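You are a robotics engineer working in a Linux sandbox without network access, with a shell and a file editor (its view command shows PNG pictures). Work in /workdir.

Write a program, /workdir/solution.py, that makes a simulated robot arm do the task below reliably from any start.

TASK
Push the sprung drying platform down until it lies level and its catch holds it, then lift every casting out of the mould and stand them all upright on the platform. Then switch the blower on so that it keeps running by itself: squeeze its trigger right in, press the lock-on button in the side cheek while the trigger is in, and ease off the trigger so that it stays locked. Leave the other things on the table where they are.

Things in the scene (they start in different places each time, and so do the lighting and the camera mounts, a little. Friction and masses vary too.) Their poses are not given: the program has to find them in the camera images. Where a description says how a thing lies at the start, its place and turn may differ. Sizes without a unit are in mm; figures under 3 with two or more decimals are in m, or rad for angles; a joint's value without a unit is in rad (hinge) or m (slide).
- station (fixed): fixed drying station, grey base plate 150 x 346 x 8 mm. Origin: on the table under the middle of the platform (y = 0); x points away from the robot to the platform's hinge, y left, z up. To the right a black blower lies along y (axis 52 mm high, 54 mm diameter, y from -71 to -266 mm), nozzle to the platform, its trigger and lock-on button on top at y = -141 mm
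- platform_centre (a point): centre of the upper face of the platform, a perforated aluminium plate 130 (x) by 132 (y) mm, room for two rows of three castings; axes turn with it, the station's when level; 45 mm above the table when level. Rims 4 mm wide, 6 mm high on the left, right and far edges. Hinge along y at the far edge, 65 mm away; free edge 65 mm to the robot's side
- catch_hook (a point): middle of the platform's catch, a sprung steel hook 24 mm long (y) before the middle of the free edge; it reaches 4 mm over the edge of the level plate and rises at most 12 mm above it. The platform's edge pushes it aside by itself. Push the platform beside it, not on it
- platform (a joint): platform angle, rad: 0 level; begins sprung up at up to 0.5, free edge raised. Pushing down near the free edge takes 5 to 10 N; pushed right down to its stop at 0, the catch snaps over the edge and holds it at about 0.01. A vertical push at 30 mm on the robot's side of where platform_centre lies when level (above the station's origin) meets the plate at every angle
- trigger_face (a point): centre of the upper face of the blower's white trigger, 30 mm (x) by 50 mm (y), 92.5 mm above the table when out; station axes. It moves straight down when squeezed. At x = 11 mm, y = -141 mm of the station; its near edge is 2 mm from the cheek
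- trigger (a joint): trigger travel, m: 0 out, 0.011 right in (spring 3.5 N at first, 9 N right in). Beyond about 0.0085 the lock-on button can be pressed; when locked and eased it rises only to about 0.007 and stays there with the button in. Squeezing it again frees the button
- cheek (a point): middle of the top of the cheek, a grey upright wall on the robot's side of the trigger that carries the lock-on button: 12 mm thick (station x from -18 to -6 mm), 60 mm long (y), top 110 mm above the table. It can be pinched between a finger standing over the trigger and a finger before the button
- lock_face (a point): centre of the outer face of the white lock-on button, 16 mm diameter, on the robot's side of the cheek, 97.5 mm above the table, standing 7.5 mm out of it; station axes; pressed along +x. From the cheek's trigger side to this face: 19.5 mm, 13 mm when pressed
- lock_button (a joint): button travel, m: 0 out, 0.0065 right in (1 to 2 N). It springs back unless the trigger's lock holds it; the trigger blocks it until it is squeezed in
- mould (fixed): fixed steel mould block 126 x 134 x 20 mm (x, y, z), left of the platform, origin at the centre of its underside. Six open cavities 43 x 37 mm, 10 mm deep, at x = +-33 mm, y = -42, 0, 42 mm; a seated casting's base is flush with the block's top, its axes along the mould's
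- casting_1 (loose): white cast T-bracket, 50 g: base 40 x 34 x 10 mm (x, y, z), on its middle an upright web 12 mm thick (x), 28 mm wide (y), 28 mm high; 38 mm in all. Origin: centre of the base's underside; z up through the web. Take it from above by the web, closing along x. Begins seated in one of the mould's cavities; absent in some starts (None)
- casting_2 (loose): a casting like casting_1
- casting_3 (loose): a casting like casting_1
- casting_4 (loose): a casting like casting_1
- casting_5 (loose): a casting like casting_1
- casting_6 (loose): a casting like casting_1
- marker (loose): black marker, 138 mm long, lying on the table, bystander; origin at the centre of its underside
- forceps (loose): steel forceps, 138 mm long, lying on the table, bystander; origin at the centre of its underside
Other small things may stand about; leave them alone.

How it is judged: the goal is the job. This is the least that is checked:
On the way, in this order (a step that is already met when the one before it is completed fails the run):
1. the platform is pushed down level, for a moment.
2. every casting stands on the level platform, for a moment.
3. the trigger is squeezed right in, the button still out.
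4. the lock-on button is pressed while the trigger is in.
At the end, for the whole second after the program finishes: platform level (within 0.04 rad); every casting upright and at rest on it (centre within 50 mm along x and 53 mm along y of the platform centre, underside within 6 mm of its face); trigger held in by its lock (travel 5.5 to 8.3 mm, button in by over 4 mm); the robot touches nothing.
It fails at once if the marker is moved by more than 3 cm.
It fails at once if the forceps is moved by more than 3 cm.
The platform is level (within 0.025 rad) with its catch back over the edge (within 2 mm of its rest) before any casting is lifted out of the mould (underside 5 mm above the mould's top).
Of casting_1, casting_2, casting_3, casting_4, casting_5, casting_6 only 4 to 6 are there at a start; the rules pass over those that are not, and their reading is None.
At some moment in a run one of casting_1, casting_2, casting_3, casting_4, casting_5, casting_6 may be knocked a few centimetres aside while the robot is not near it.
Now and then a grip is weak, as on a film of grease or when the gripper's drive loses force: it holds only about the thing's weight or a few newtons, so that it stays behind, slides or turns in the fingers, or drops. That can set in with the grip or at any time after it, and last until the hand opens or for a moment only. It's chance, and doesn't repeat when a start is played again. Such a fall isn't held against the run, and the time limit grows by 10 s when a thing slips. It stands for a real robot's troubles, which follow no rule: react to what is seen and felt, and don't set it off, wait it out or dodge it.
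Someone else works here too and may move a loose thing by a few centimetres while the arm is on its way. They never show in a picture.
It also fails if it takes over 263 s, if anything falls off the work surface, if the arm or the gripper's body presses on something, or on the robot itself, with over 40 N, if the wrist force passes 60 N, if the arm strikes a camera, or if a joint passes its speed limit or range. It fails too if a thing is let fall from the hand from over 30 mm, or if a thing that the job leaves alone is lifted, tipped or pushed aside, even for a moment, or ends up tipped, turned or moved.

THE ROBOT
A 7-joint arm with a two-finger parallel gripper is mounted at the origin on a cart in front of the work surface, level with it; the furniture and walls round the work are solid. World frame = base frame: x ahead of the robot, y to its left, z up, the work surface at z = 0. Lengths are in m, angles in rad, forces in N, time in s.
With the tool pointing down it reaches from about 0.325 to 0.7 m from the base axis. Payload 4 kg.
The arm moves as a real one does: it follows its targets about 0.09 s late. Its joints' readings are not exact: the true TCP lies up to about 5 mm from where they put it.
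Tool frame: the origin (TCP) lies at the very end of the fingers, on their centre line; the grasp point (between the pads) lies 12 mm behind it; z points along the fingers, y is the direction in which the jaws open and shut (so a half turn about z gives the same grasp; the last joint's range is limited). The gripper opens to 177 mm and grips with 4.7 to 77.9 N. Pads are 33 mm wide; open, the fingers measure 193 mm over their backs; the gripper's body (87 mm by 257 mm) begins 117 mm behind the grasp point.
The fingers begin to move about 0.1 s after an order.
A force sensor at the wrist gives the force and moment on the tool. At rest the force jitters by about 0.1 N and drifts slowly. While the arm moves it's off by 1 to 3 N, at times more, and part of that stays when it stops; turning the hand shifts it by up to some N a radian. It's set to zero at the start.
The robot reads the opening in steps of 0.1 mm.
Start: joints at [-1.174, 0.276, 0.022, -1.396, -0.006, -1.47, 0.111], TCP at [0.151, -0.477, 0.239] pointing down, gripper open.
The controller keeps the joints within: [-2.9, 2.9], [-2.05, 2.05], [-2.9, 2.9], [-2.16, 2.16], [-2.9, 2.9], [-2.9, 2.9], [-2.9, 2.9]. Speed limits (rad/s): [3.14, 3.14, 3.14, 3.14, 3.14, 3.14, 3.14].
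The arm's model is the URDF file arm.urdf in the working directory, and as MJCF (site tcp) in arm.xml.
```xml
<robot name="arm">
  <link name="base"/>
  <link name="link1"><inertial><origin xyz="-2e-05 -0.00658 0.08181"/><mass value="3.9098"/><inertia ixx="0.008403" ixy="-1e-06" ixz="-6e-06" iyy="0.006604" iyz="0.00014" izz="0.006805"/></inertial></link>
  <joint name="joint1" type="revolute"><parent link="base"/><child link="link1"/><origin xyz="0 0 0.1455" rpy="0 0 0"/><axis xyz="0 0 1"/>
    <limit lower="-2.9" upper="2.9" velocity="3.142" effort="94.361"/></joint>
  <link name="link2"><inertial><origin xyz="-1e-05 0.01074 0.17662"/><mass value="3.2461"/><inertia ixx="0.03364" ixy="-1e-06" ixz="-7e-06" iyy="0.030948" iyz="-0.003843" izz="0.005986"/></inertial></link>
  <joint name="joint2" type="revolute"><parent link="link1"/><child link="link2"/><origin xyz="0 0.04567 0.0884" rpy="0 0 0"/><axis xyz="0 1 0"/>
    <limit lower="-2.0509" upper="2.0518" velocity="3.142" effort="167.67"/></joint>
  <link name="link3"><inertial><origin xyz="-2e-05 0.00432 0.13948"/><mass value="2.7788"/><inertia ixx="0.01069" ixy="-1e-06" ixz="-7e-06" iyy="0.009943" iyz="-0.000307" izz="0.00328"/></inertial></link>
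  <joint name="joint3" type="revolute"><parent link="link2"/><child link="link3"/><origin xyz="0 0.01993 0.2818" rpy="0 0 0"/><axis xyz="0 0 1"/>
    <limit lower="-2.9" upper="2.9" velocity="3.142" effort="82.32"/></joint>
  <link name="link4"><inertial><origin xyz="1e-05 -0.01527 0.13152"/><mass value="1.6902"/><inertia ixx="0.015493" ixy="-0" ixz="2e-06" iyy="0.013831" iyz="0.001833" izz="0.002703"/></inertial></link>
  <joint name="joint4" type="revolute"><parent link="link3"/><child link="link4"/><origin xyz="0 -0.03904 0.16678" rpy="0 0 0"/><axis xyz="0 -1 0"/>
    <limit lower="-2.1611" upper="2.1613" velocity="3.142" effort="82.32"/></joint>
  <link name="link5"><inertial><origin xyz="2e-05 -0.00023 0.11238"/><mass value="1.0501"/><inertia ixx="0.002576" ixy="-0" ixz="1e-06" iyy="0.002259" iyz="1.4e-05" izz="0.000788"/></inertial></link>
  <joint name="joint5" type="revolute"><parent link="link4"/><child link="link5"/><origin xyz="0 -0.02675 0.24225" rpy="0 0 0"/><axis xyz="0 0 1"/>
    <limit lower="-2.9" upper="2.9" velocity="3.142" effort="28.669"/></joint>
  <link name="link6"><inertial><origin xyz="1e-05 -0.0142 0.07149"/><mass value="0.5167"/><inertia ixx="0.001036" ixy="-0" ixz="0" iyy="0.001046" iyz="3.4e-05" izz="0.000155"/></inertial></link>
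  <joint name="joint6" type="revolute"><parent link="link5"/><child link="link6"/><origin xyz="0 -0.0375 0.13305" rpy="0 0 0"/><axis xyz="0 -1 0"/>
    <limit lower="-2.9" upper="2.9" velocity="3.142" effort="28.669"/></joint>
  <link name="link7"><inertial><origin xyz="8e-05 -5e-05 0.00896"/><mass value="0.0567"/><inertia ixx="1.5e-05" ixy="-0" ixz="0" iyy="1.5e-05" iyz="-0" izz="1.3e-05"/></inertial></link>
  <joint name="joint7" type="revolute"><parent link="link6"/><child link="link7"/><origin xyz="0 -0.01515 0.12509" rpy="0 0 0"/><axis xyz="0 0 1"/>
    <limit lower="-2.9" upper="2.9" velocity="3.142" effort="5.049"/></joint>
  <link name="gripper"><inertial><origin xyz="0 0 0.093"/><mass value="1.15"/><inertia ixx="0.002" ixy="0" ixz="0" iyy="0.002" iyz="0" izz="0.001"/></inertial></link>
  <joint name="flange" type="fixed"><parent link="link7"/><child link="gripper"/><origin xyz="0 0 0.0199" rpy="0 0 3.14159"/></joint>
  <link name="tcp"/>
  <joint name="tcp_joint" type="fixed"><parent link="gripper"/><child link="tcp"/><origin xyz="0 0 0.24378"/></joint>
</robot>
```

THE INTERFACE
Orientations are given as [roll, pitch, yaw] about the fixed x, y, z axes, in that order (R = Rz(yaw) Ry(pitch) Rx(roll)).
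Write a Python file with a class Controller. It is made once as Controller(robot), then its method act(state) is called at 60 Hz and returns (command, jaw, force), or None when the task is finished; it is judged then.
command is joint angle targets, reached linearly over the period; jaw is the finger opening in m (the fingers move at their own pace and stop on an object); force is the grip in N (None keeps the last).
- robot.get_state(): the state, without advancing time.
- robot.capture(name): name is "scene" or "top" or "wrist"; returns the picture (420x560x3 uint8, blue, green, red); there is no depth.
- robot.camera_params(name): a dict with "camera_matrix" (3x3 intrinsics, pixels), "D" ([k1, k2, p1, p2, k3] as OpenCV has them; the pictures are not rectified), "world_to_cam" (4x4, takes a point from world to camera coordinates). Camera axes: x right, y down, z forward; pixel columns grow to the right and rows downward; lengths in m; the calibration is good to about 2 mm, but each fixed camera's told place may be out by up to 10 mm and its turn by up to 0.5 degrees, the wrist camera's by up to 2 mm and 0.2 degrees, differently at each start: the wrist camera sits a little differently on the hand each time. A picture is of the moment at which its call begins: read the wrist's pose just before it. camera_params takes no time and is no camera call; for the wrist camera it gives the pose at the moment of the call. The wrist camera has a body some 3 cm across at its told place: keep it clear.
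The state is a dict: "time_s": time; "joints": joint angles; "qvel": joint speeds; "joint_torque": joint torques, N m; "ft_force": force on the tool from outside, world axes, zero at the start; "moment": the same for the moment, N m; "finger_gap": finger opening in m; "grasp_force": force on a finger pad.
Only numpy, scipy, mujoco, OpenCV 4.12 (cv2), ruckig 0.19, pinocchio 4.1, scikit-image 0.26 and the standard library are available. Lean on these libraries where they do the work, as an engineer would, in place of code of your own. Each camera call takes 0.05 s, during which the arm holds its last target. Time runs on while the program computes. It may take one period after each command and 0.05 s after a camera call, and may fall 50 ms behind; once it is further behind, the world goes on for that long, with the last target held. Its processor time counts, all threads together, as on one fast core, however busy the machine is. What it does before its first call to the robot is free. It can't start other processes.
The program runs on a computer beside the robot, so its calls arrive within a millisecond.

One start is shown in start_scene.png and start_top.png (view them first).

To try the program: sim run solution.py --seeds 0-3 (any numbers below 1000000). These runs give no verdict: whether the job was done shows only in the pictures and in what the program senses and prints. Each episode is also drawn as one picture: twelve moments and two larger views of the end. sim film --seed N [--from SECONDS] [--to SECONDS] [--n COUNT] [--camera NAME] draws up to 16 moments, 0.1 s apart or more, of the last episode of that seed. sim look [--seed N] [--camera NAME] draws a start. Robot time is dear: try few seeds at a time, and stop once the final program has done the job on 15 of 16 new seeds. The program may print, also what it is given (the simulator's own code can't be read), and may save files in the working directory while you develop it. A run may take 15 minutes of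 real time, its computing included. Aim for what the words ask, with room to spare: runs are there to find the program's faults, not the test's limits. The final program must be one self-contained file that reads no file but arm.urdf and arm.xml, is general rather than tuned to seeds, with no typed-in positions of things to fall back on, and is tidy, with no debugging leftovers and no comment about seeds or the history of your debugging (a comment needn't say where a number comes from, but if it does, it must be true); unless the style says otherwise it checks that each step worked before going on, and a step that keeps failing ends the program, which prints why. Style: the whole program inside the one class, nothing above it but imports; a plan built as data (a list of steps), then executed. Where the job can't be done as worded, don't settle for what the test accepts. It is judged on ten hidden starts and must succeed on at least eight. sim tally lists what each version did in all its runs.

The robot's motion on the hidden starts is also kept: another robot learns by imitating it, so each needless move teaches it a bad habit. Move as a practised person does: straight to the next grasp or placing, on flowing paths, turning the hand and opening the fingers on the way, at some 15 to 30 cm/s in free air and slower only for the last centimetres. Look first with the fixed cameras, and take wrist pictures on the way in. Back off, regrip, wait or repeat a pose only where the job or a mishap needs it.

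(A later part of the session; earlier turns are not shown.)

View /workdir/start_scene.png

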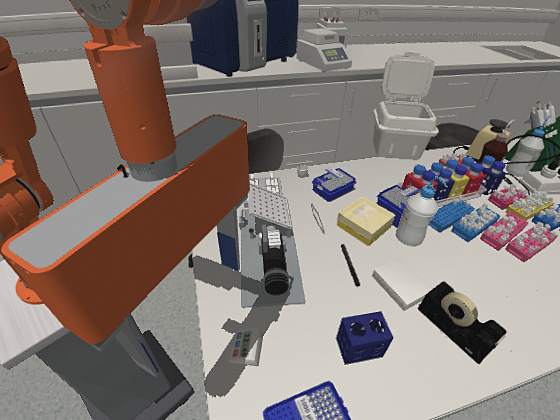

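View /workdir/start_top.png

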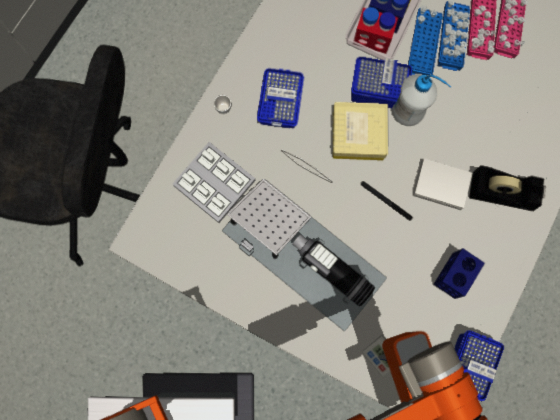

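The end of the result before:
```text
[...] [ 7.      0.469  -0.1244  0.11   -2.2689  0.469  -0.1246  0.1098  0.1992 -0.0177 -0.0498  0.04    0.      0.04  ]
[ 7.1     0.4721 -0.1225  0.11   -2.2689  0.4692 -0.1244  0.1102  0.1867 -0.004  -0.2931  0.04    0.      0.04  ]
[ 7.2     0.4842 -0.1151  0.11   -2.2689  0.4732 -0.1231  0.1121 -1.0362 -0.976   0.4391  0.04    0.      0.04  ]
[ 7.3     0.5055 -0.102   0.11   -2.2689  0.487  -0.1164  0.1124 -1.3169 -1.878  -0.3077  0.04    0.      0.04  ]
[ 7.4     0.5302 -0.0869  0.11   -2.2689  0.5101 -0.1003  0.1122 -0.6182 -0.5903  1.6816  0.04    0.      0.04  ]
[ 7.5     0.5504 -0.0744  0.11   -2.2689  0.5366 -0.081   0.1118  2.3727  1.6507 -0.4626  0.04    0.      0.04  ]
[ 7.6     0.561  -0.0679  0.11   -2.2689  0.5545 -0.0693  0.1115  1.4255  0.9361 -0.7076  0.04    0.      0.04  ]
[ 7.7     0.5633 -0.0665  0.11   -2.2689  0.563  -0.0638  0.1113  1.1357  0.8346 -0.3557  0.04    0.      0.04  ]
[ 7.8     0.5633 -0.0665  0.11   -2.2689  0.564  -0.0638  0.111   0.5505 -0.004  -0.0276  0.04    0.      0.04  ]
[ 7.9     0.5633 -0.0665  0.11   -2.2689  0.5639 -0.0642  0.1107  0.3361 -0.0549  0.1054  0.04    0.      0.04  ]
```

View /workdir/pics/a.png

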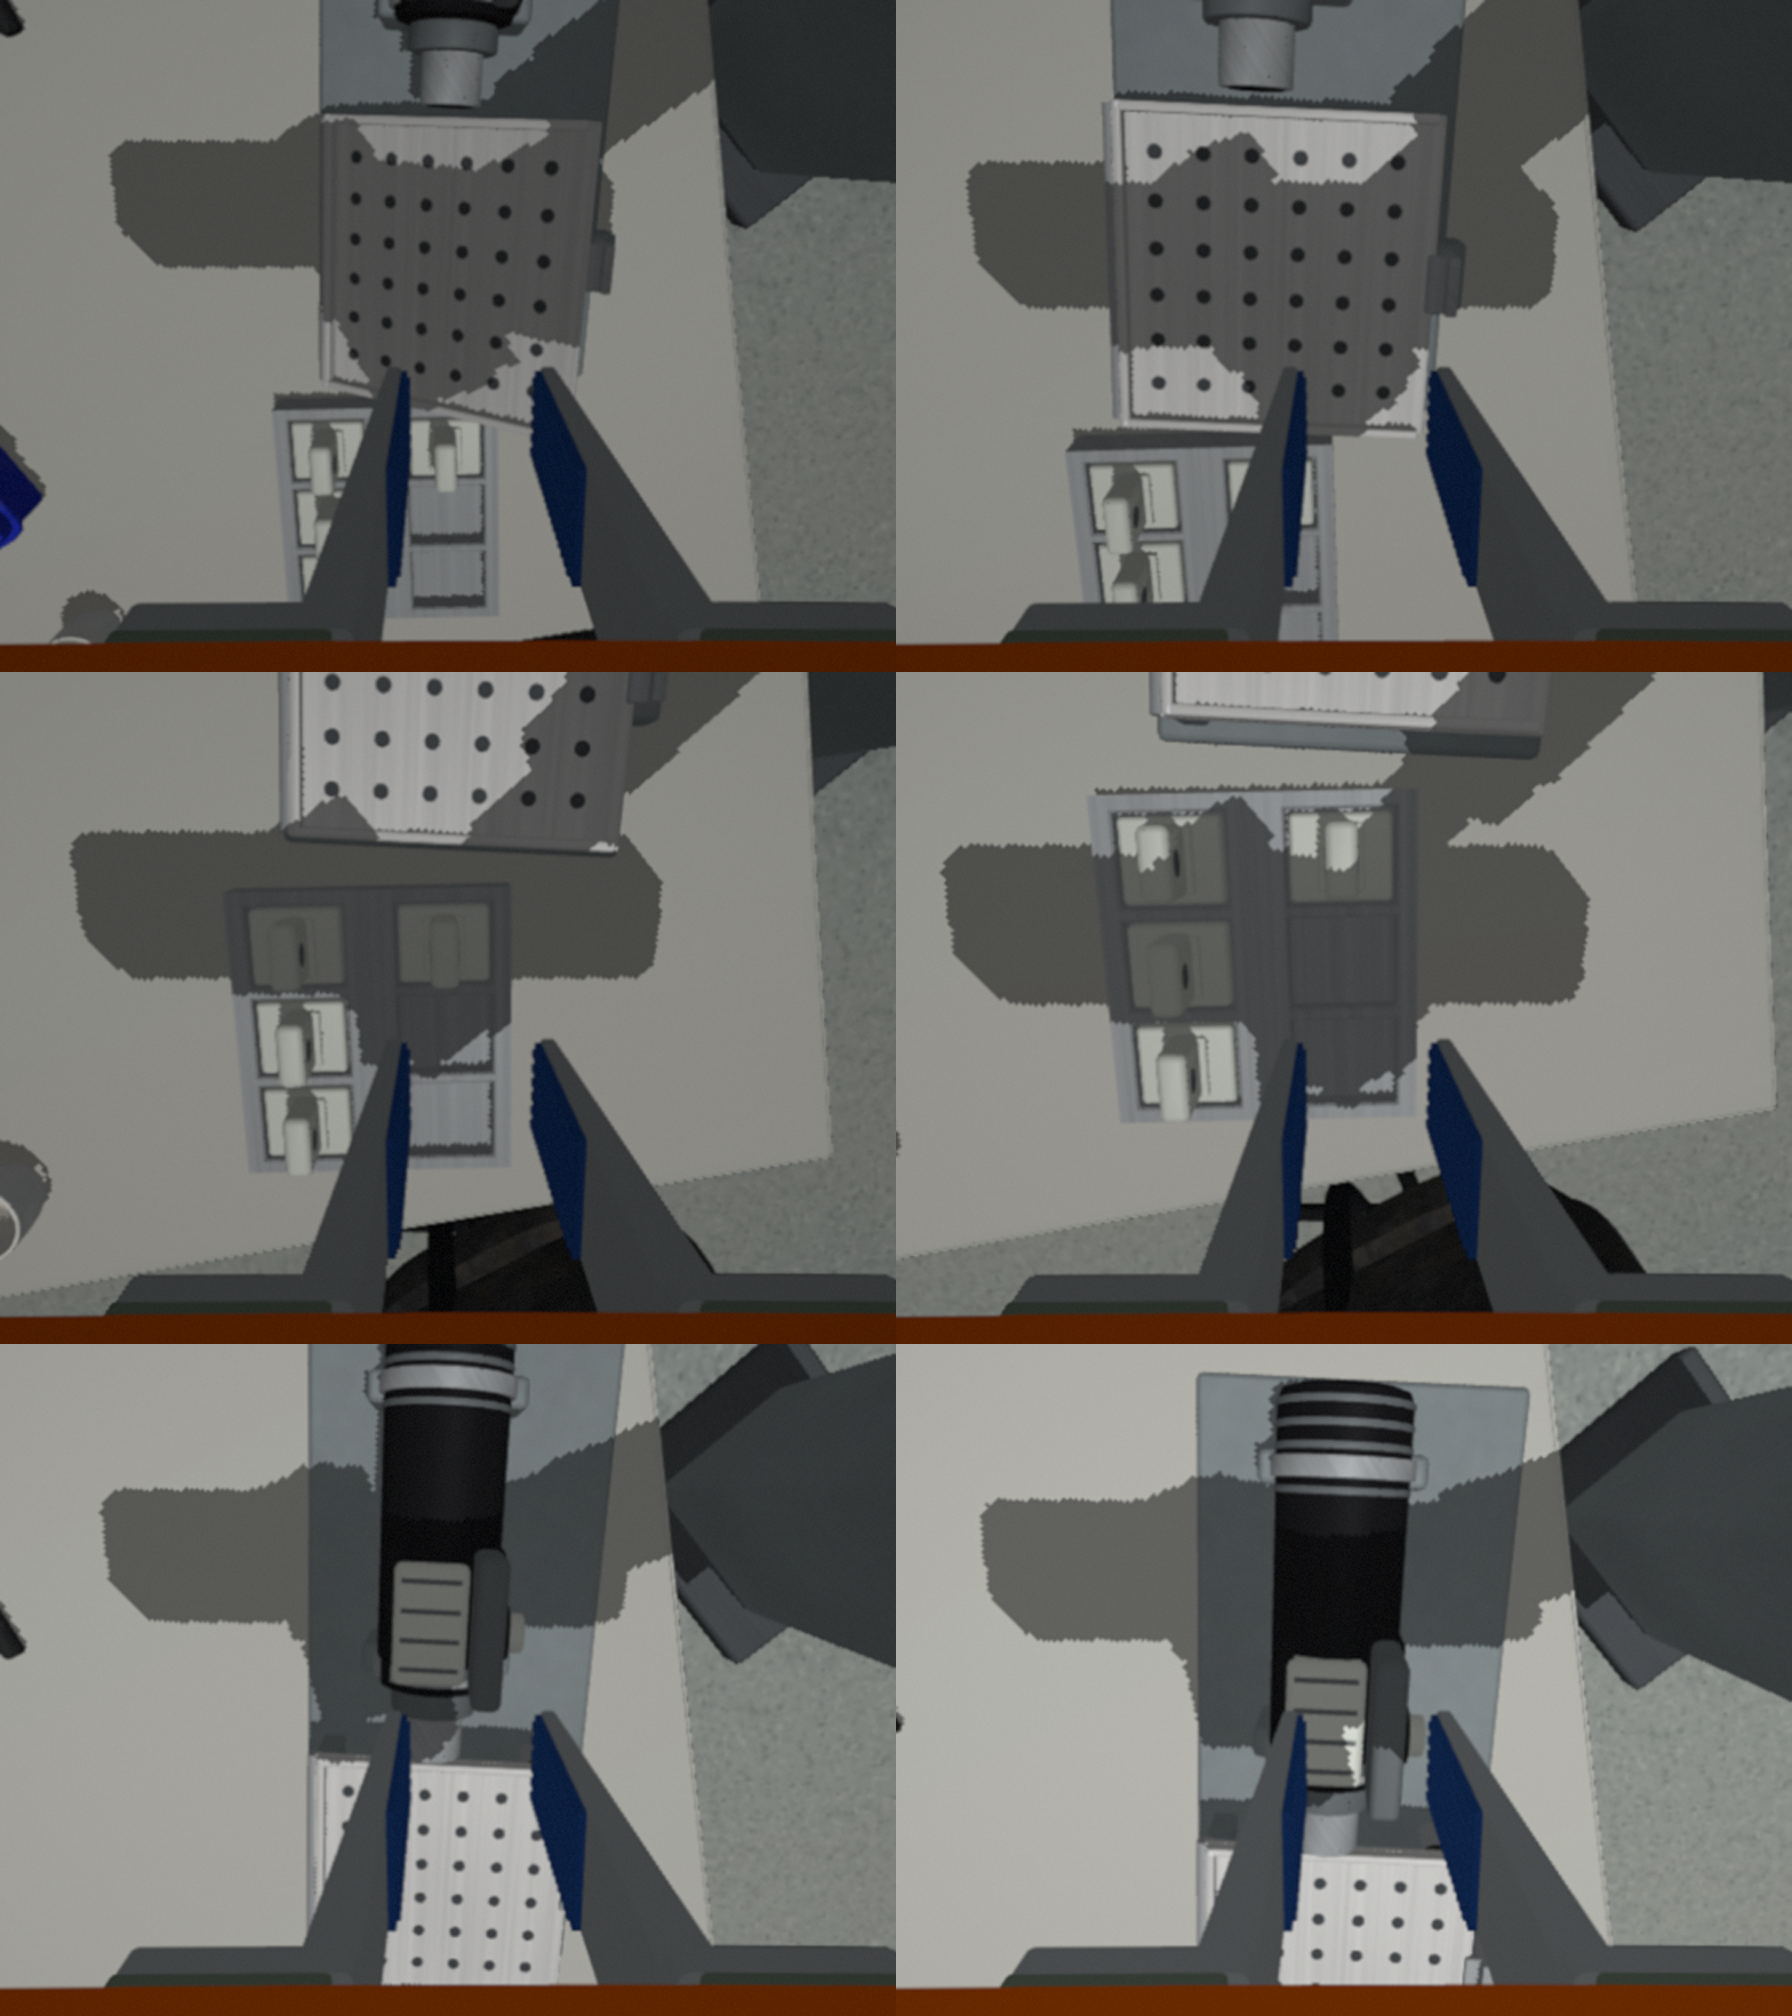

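```bash
cd /workdir; cat > dev/m.py <<'E'
from c import *
from scipy.optimize import least_squares
sh,L=pickle.load(open('dev/r_05d272e6.pkl','rb'))
S={s[0]:s for s in sh}
def back(c,uv,z):
    x=cv2.undistortPoints(np.array(uv,float).reshape(-1,1,2),c['camera_matrix'],c['D']).reshape(-1,2);T=np.linalg.inv(c['world_to_cam']);d=np.c_[x,np.ones(len(x))]@T[:3,:3].T
    return T[:3,3]+d*((z-T[2,3])/d[:,2:])
def holes(im):
    g=np.log(im.astype(np.float32).mean(2)+4);b=cv2.morphologyEx(g,cv2.MORPH_BLACKHAT,cv2.getStructuringElement(cv2.MORPH_ELLIPSE,(15,15)))
    n,l,st,ce=cv2.connectedComponentsWithStats((b>.5).astype(np.uint8))
    k=(st[:,4]>20)&(st[:,4]<120)&(st[:,4]>.6*st[:,2]*st[:,3])&(abs(st[:,2]-st[:,3])<4);return ce[k]
_,c,im,st=S['c'];P=back(c,holes(im),.0456)[:,:2];print(len(P))
def f(p):
    R=np.array([[np.cos(p[2]),-np.sin(p[2])],[np.sin(p[2]),np.cos(p[2])]]);u=(P-p[:2])@R/p[3:5]-.5;return ((u-np.round(u))*p[3:5]).ravel()
r=least_squares(f,[*P.mean(0),-.72,.019,.019],loss='cauchy',f_scale=.001);print(r.x,np.std(r.fun));p=r.x
def o(n,z,cy=0,cx=0):
    im=ortho(S[n][1],S[n][2],p[0]-np.sin(p[2])*cy,p[1]+np.cos(p[2])*cy,z,p[2],.09,.09,.0002)
    im=(255*(im/255.)**.7).astype(np.uint8)
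    for k in range(0,900,50):
        for j in range(0,900,50): cv2.circle(im,(k,j),2 if 450 in(k,j) else 1,(0,0,255),-1)
    return im
cv2.imwrite('pics/a.png',np.vstack([np.hstack([o('c',.0456),o('f',.0925,-.141)]),np.hstack([o('d',.02,.16),o('e',.02,.16)])]))
ims=[pickle.load(open('dev/start%d.pkl'%i,'rb'))['wrist'][1] for i in range(14)]
cv2.imwrite('pics/b.png',cv2.resize(np.vstack([np.hstack([np.hstack([m[215:385,30:140],m[215:385,450:560]]) for m in ims[i:i+3]]) for i in (0,3)]),None,fx=3,fy=3))
for m in ims:
    m=m.astype(float);k=(m[...,0]>2.2*m[...,2]+5);k[:200]=0;v,u=np.nonzero(k);print([np.array([u[j].mean(),v[j].mean(),j.sum()]) for j in (u<280,u>280)])
E
python dev/m.py
```

View /workdir/pics/a.png

View /workdir/pics/b.png

```text
36
[ 0.4747 -0.1727 -0.7426  0.0191  0.0191] 0.0011005351202846231
[array([  87.1765,  297.0161, 5211.    ]), array([ 510.5266,  296.7894, 6521.    ])]
[array([  82.69  ,  296.1584, 5264.    ]), array([ 527.2859,  310.9781, 1966.    ])]
[array([  87.5183,  296.2787, 5123.    ]), array([ 509.5209,  297.7897, 6452.    ])]
[array([  85.1474,  294.7803, 5212.    ]), array([ 510.1088,  294.8904, 6517.    ])]
[array([  86.9189,  292.0704, 4971.    ]), array([ 510.2288,  294.3622, 5848.    ])]
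[array([  87.5775,  289.5988, 5105.    ]), array([ 509.8704,  290.6643, 6443.    ])]
[array([  85.7637,  296.0598, 5286.    ]), array([ 512.5916,  296.0093, 6652.    ])]
[array([  84.4996,  294.9704, 5240.    ]), array([ 508.8518,  294.7979, 6463.    ])]
[array([  75.7458,  308.2191, 3304.    ]), array([ 519.7915,  302.532 , 5222.    ])]
[array([  84.3025,  294.9757, 5219.    ]), array([ 508.3516,  296.3864, 6428.    ])]
[array([  84.6144,  295.2393, 5207.    ]), array([ 504.4167,  295.1718, 6218.    ])]
[array([  88.9855,  296.0854, 5094.    ]), array([ 509.8437,  297.2854, 6406.    ])]
[array([  83.8461,  293.9254, 5323.    ]), array([ 510.3599,  294.3973, 6602.    ])]
[array([  79.324,  306.241, 3543.   ]), array([ 514.0154,  296.5816, 6375.    ])]
```

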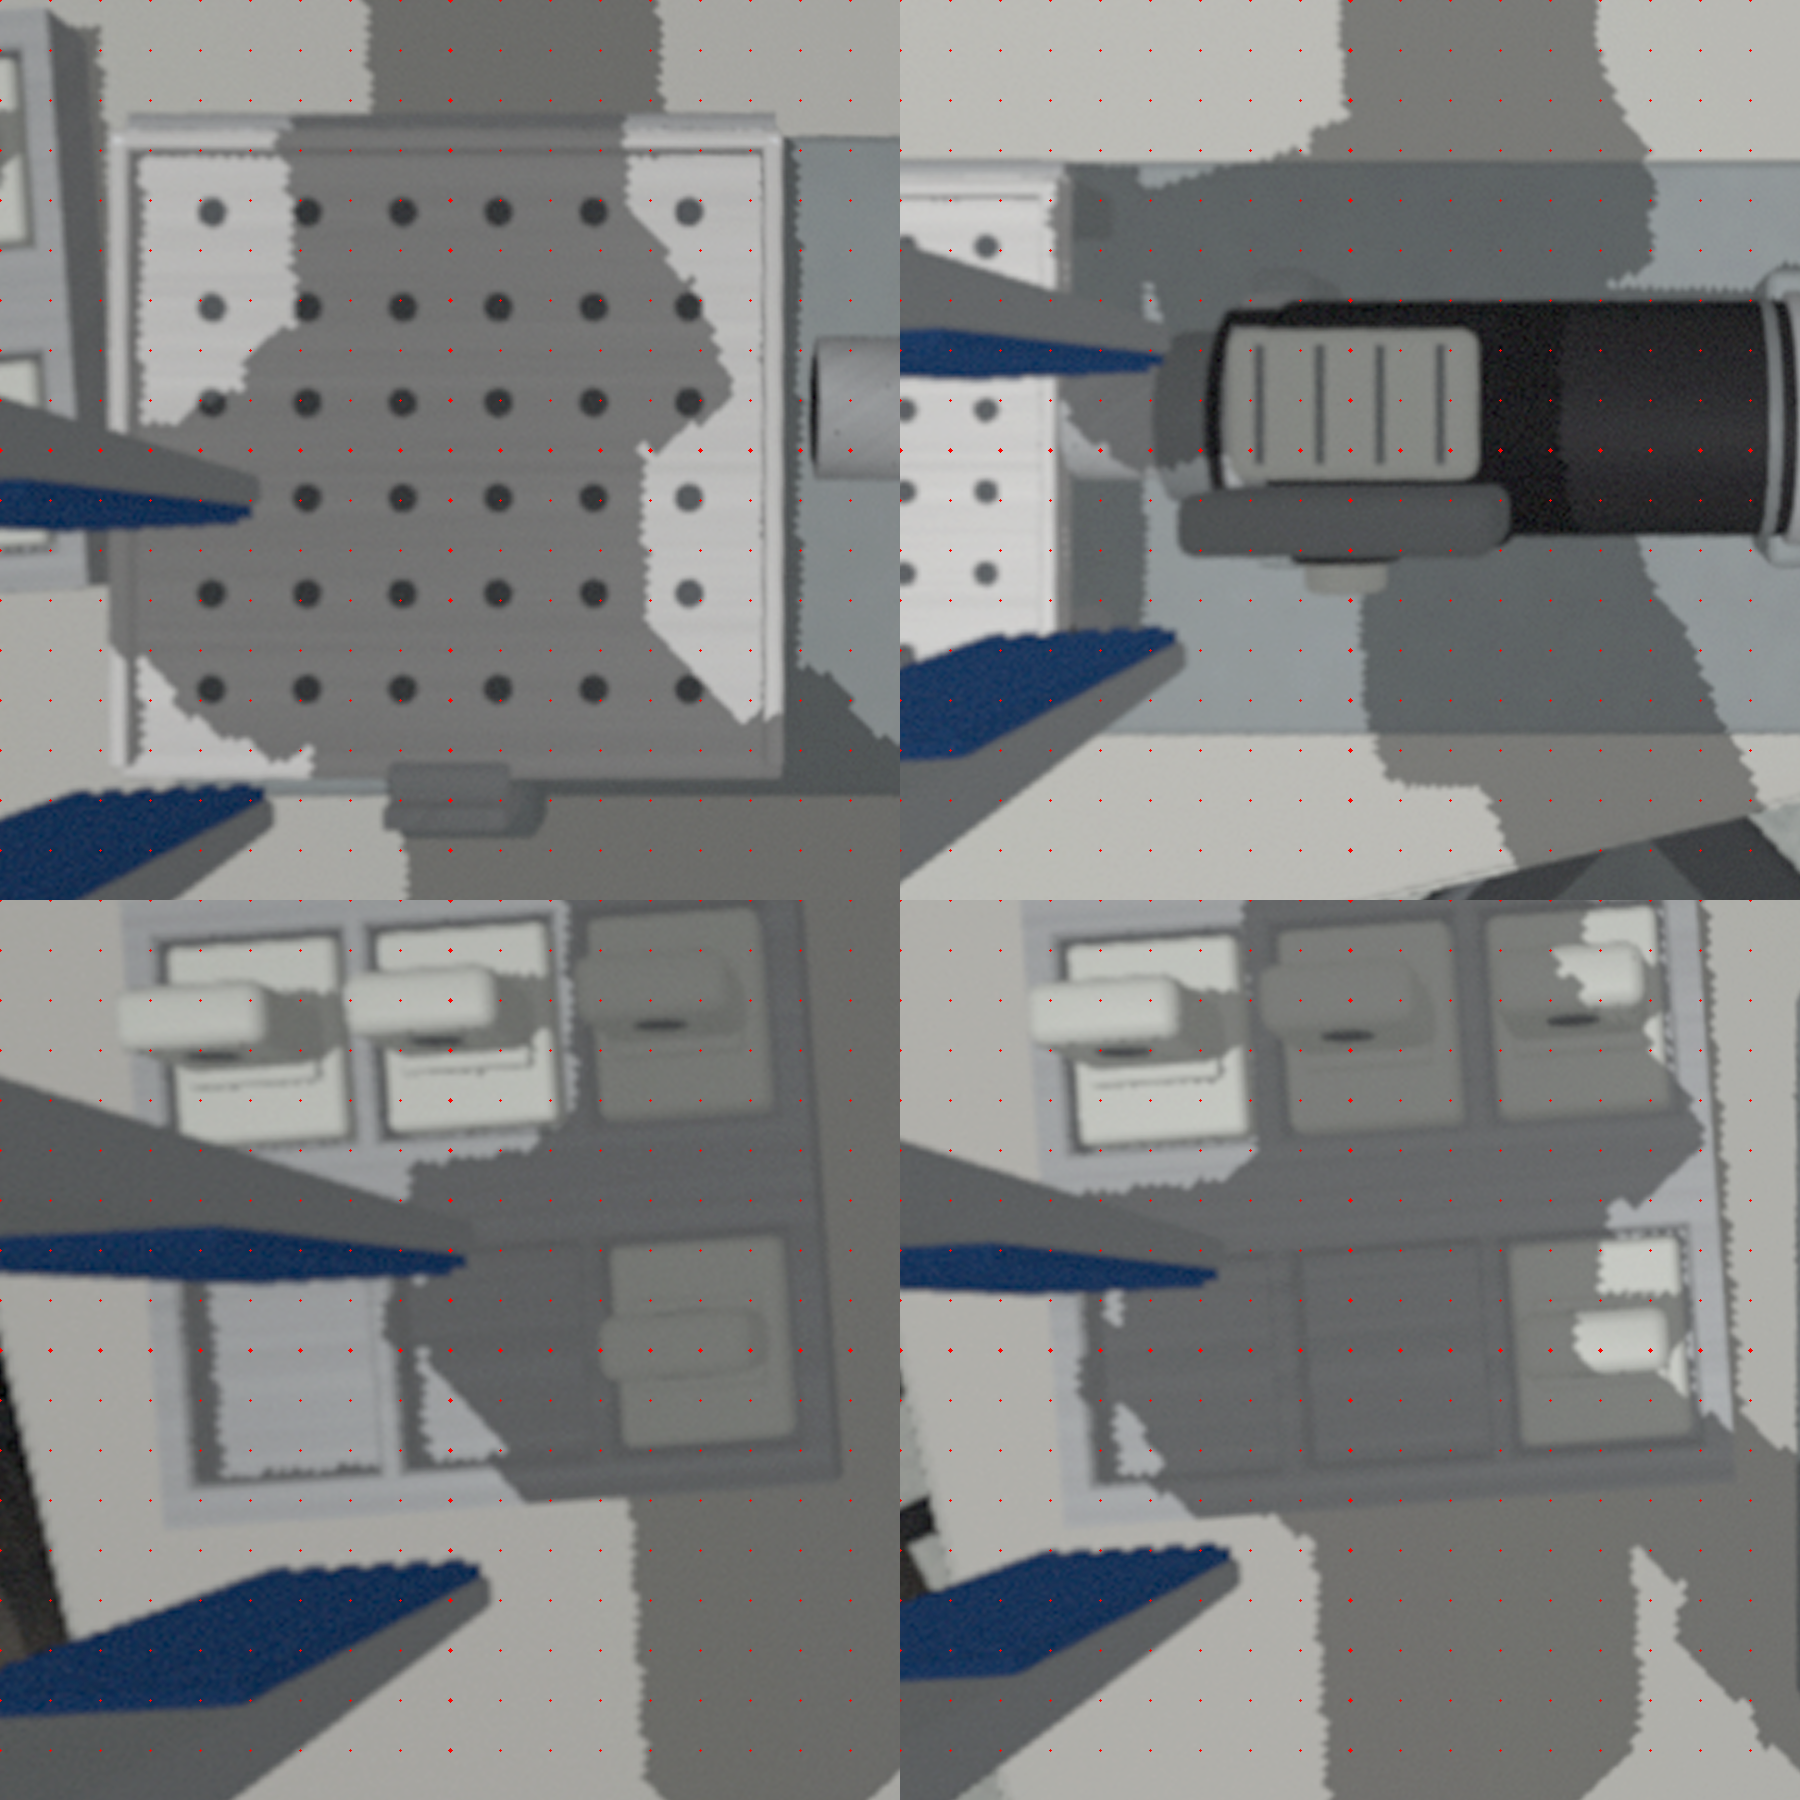

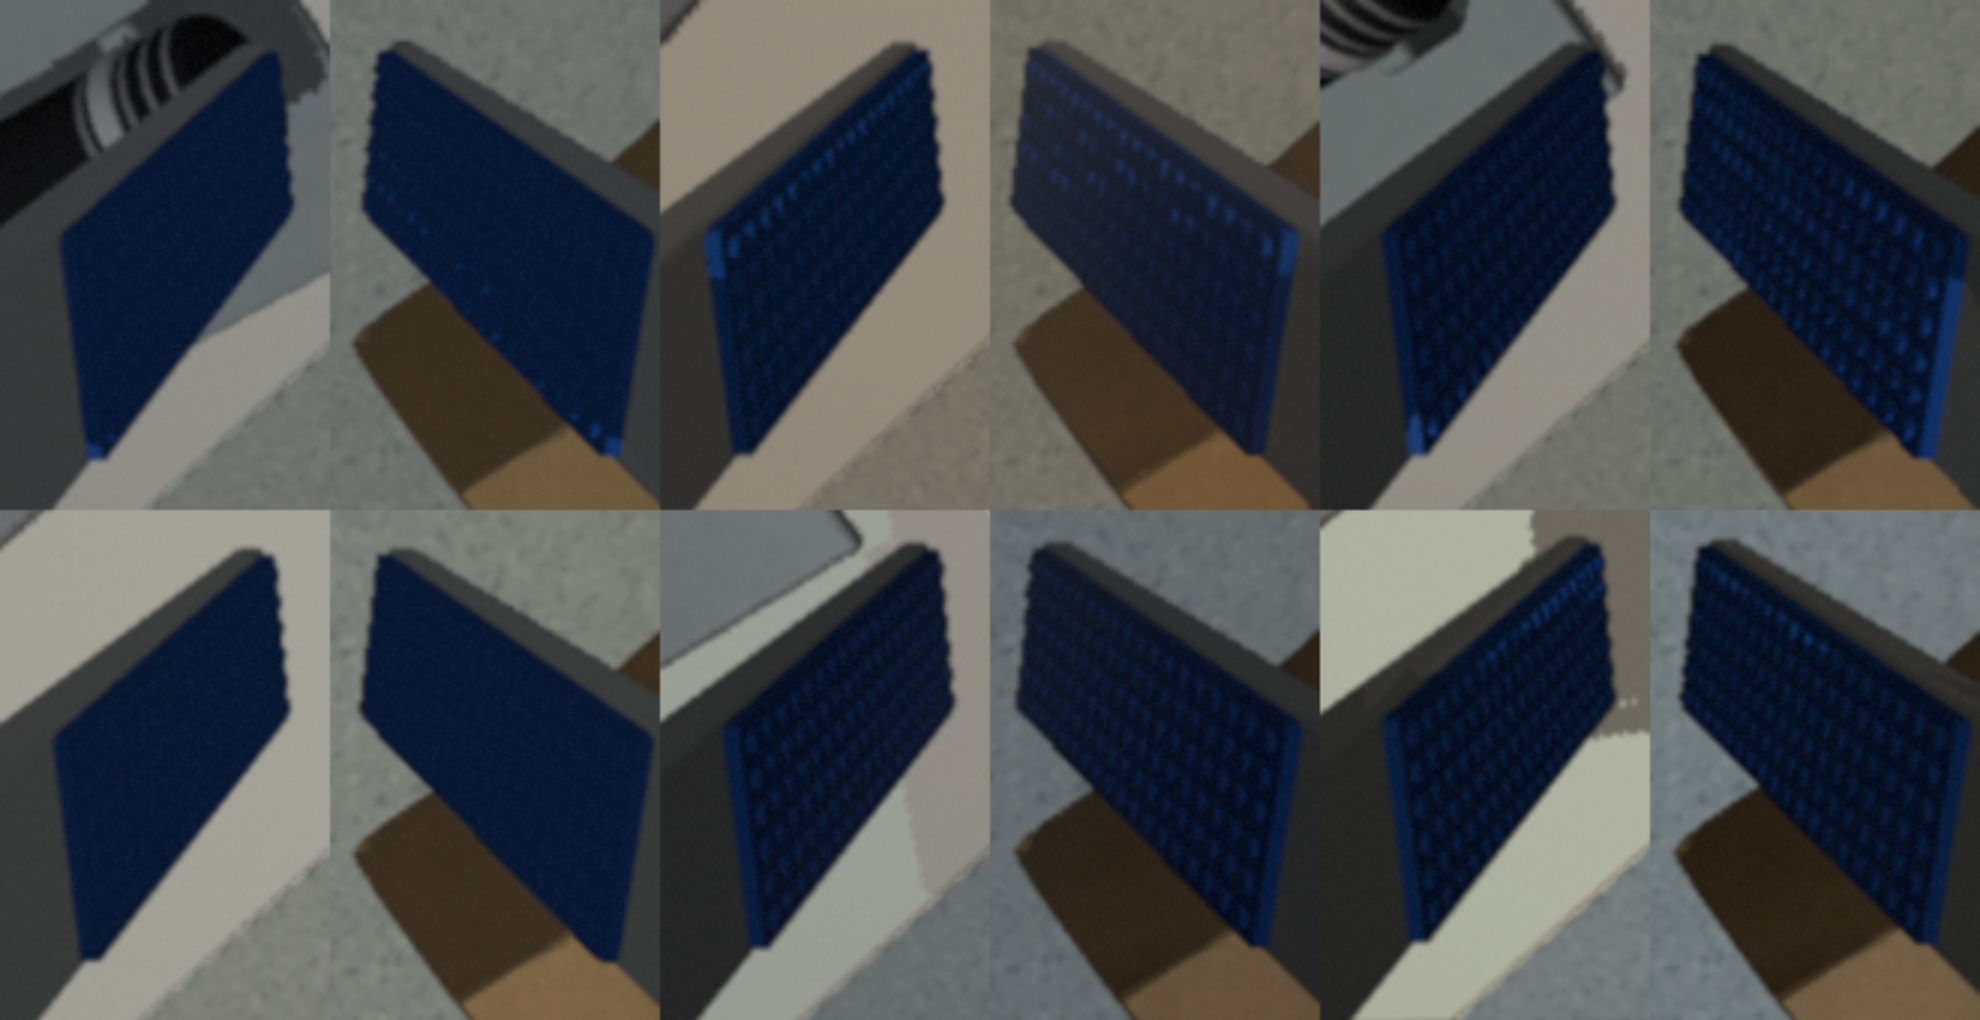

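```bash
cd /workdir; cat > dev/m.py <<'E'
from c import *
sh,L=pickle.load(open('dev/r_05d272e6.pkl','rb'))
S={s[0]:s for s in sh}
def hit(c,st,uv,ax,val):
    T=np.linalg.inv(fk(st['joints']))@np.linalg.inv(c['world_to_cam'])
    x=cv2.undistortPoints(np.array(uv,float).reshape(-1,1,2),c['camera_matrix'],c['D']).reshape(-1,2);d=np.c_[x,np.ones(len(x))]@T[:3,:3].T
    return T[:3,3]+d*((val-T[ax,3])/d[:,ax:ax+1])
_,c,im,st=S['a'];print(st['finger_gap'])
print(hit(c,st,np.array([[552,368],[712,602],[388,368],[303,602],[540,371],[586,468],[405,371],[386,466]])/1.6,0,.0165))
print(np.linalg.inv(fk(st['joints']))@np.linalg.inv(c['world_to_cam']))
A=[]
for i in range(14):
    d=pickle.load(open('dev/start%d.pkl'%i,'rb'));c,m=d['wrist'];st=d['state']
    m=cv2.GaussianBlur(m.astype(float),(0,0),.7);k=(m[...,0]>1.35*m[...,1]+2)&(m[...,0]>1.35*m[...,2]+2);k[:215]=0;v,u=np.nonzero(k)
    A.append(np.concatenate([np.r_[hit(c,st,[u[j].mean(),v[j].mean()],1,s*st['finger_gap']/2)[0]*1000,u[j].mean(),v[j].mean(),j.sum()] for s,j in ((-1,u<280),(1,u>280))]))
A=np.array(A);print(A.round(1));print(A.mean(0),A.std(0))
E
python dev/m.py
cat > dev/per.py <<'E'
import numpy as np, cv2, itertools
from scipy.spatial.transform import Rotation
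class P:
    @staticmethod
    def frame(x=0.,y=0.,z=0.,yaw=0.,pitch=0.,roll=0.):
        T=np.eye(4);T[:3,:3]=Rotation.from_euler('xyz',[roll,pitch,yaw]).as_matrix();T[:3,3]=x,y,z;return T
E
cat > dev/m2.py <<'E'
from c import *
import time
out=[]
for i in range(14):
    d=pickle.load(open('dev/start%d.pkl'%i,'rb'));c,im=d['top'];t=time.time()
    res=.005; X,Y=np.meshgrid(np.arange(0,.85,res),np.arange(-.8,.8,res),indexing='ij'); p=proj(c,np.stack([X,Y,0*X+.075],-1)).astype(np.float32)
    hi=im.max(2).astype(np.float32);lo=im.min(2).astype(np.float32);ref=np.percentile(hi,75)
    g=np.log(hi+8);bh=np.min([cv2.morphologyEx(g,cv2.MORPH_BLACKHAT,k.astype(np.uint8)) for k in (np.ones((1,5)),np.ones((5,1)),np.eye(5),np.eye(5)[::-1])],0)
    dots=((bh>.2)&(cv2.blur(lo,(5,5))>.7*cv2.blur(hi,(5,5)))&(cv2.blur(lo,(5,5))>.3*ref)).astype(np.float32)
    w=lambda a,s:cv2.remap(cv2.GaussianBlur(a.astype(np.float32),(0,0),s),p,None,cv2.INTER_LINEAR)
    D=w(dots,14);B=w(hi<.3*ref,6);Wh=w(lo>.55*ref,4)
    ii,jj=np.nonzero(D>.7*D.max());yaw=np.radians(np.arange(-180,180,2))[:,None]
    def at(M,x,y): return cv2.remap(M,(jj+(np.sin(yaw)*x+np.cos(yaw)*y)/res).astype(np.float32),(ii+(np.cos(yaw)*x-np.sin(yaw)*y)/res).astype(np.float32),cv2.INTER_LINEAR)
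    sc=D[ii,jj]*at(B,-.006,-.2)*at(Wh,.005,-.141)
    a,b=np.unravel_index(sc.argmax(),sc.shape);print(i,np.array([sc.max(),X[ii[b],jj[b]],Y[ii[b],jj[b]],yaw[a,0],len(ii),time.time()-t]))
    y=yaw[a,0];out.append(ortho(c,im,X[ii[b],jj[b]]-.006*np.cos(y),Y[ii[b],jj[b]]-.006*np.sin(y),.02,y,.12,.3,.0007))
cv2.imwrite('pics/a.png',np.vstack([np.hstack(out[i:i+2]) for i in range(0,14,2)]))
E
python dev/m2.py
```

View /workdir/pics/a.png

```text
0.040014
[[ 0.0165  0.0258 -0.0081]
 [ 0.0165  0.0318 -0.1274]
 [ 0.0165 -0.0261 -0.0081]
 [ 0.0165 -0.0309 -0.1276]
 [ 0.0165  0.0215 -0.0112]
 [ 0.0165  0.0219 -0.0805]
 [ 0.0165 -0.0206 -0.0113]
 [ 0.0165 -0.0217 -0.0796]]
[[ 0.0004 -0.9694 -0.2457  0.0841]
 [ 1.      0.0003  0.0002 -0.0102]
 [-0.0001 -0.2457  0.9694 -0.2235]
 [ 0.      0.      0.      1.    ]]
[[   0.5  -88.7  -51.    87.1  297.  5327.     1.1   88.7  -51.5  510.5  296.7 6636. ]
 [   2.9  -88.7  -55.    82.5  296.1 5355.    -0.3   88.7  -52.2  511.1  300.4 5611. ]
 [   0.7  -88.7  -50.7   87.3  296.4 5225.     0.3   88.7  -51.   509.7  297.9 6583. ]
 [   2.3  -88.7  -52.6   85.1  294.8 5291.     1.7   88.7  -51.1  510.2  294.9 6614. ]
 [   2.6  -88.7  -50.5   87.   291.9 5140.     2.2   88.7  -49.2  508.1  291.8 6376. ]
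 [   3.4  -88.7  -49.9   87.5  289.6 5168.     3.3   88.7  -50.5  510.   290.7 6528. ]
 [   1.6  -88.7  -52.4   85.5  296.  5390.     2.1   88.7  -53.   512.8  296.1 6777. ]
 [   2.6  -88.7  -53.4   84.3  295.  5322.     1.3   88.7  -50.2  509.   294.8 6558. ]
 [   1.4  -88.7  -52.    85.9  296.2 5018.     2.4   88.7  -52.9  512.7  295.3 6586. ]
 [   2.7  -88.7  -53.6   84.   295.  5267.     0.4   88.7  -50.   508.6  296.5 6516. ]
 [   2.3  -88.7  -53.1   84.6  295.3 5290.    -0.5   88.7  -46.9  504.5  295.3 6306. ]
 [   0.1  -88.7  -49.4   88.7  296.2 5205.     0.6   88.7  -51.1  509.9  297.3 6565. ]
 [   3.3  -88.7  -53.8   83.7  294.  5434.     2.    88.7  -51.2  510.5  294.4 6718. ]
 [   1.2  -88.7  -50.2   87.7  294.6 5191.     2.5   88.7  -53.3  513.3  295.6 6632. ]]
[   1.9805  -88.686   -51.9643   85.7744  294.8554 5258.7857    1.3528   88.686   -51.0174  510.0774  295.547  6500.4286] [  1.0084   0.       1.6382   1.7651   1.915  105.8511   1.0907   0.       1.6153   2.1422   2.3172 272.4772]
0 [  0.0735   0.485   -0.185   -0.7679 240.       0.0551]
1 [  0.0777   0.535   -0.24    -0.5236 555.       0.0314]
2 [  0.0719   0.545   -0.205   -0.733  277.       0.0292]
3 [  0.0688   0.565   -0.235   -0.5585 279.       0.0312]
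4 [  0.0772   0.565   -0.21    -0.733  240.       0.031 ]
5 [  0.072    0.565   -0.27    -0.6981 235.       0.0305]
6 [  0.0725   0.515   -0.26    -0.6283 229.       0.0298]
7 [  0.0828   0.555   -0.25    -0.6981 453.       0.031 ]
8 [  0.0883   0.55    -0.05     3.002  537.       0.0304]
9 [  0.0988   0.575   -0.07     2.8274 428.       0.0297]
10 [  0.0672   0.485   -0.16    -0.733  246.       0.0317]
11 [  0.0742   0.48    -0.215   -0.733  227.       0.0309]
12 [  0.073    0.57    -0.225   -0.733  252.       0.0416]
13 [  0.0651   0.585   -0.26    -0.6632 226.       0.0413]
```

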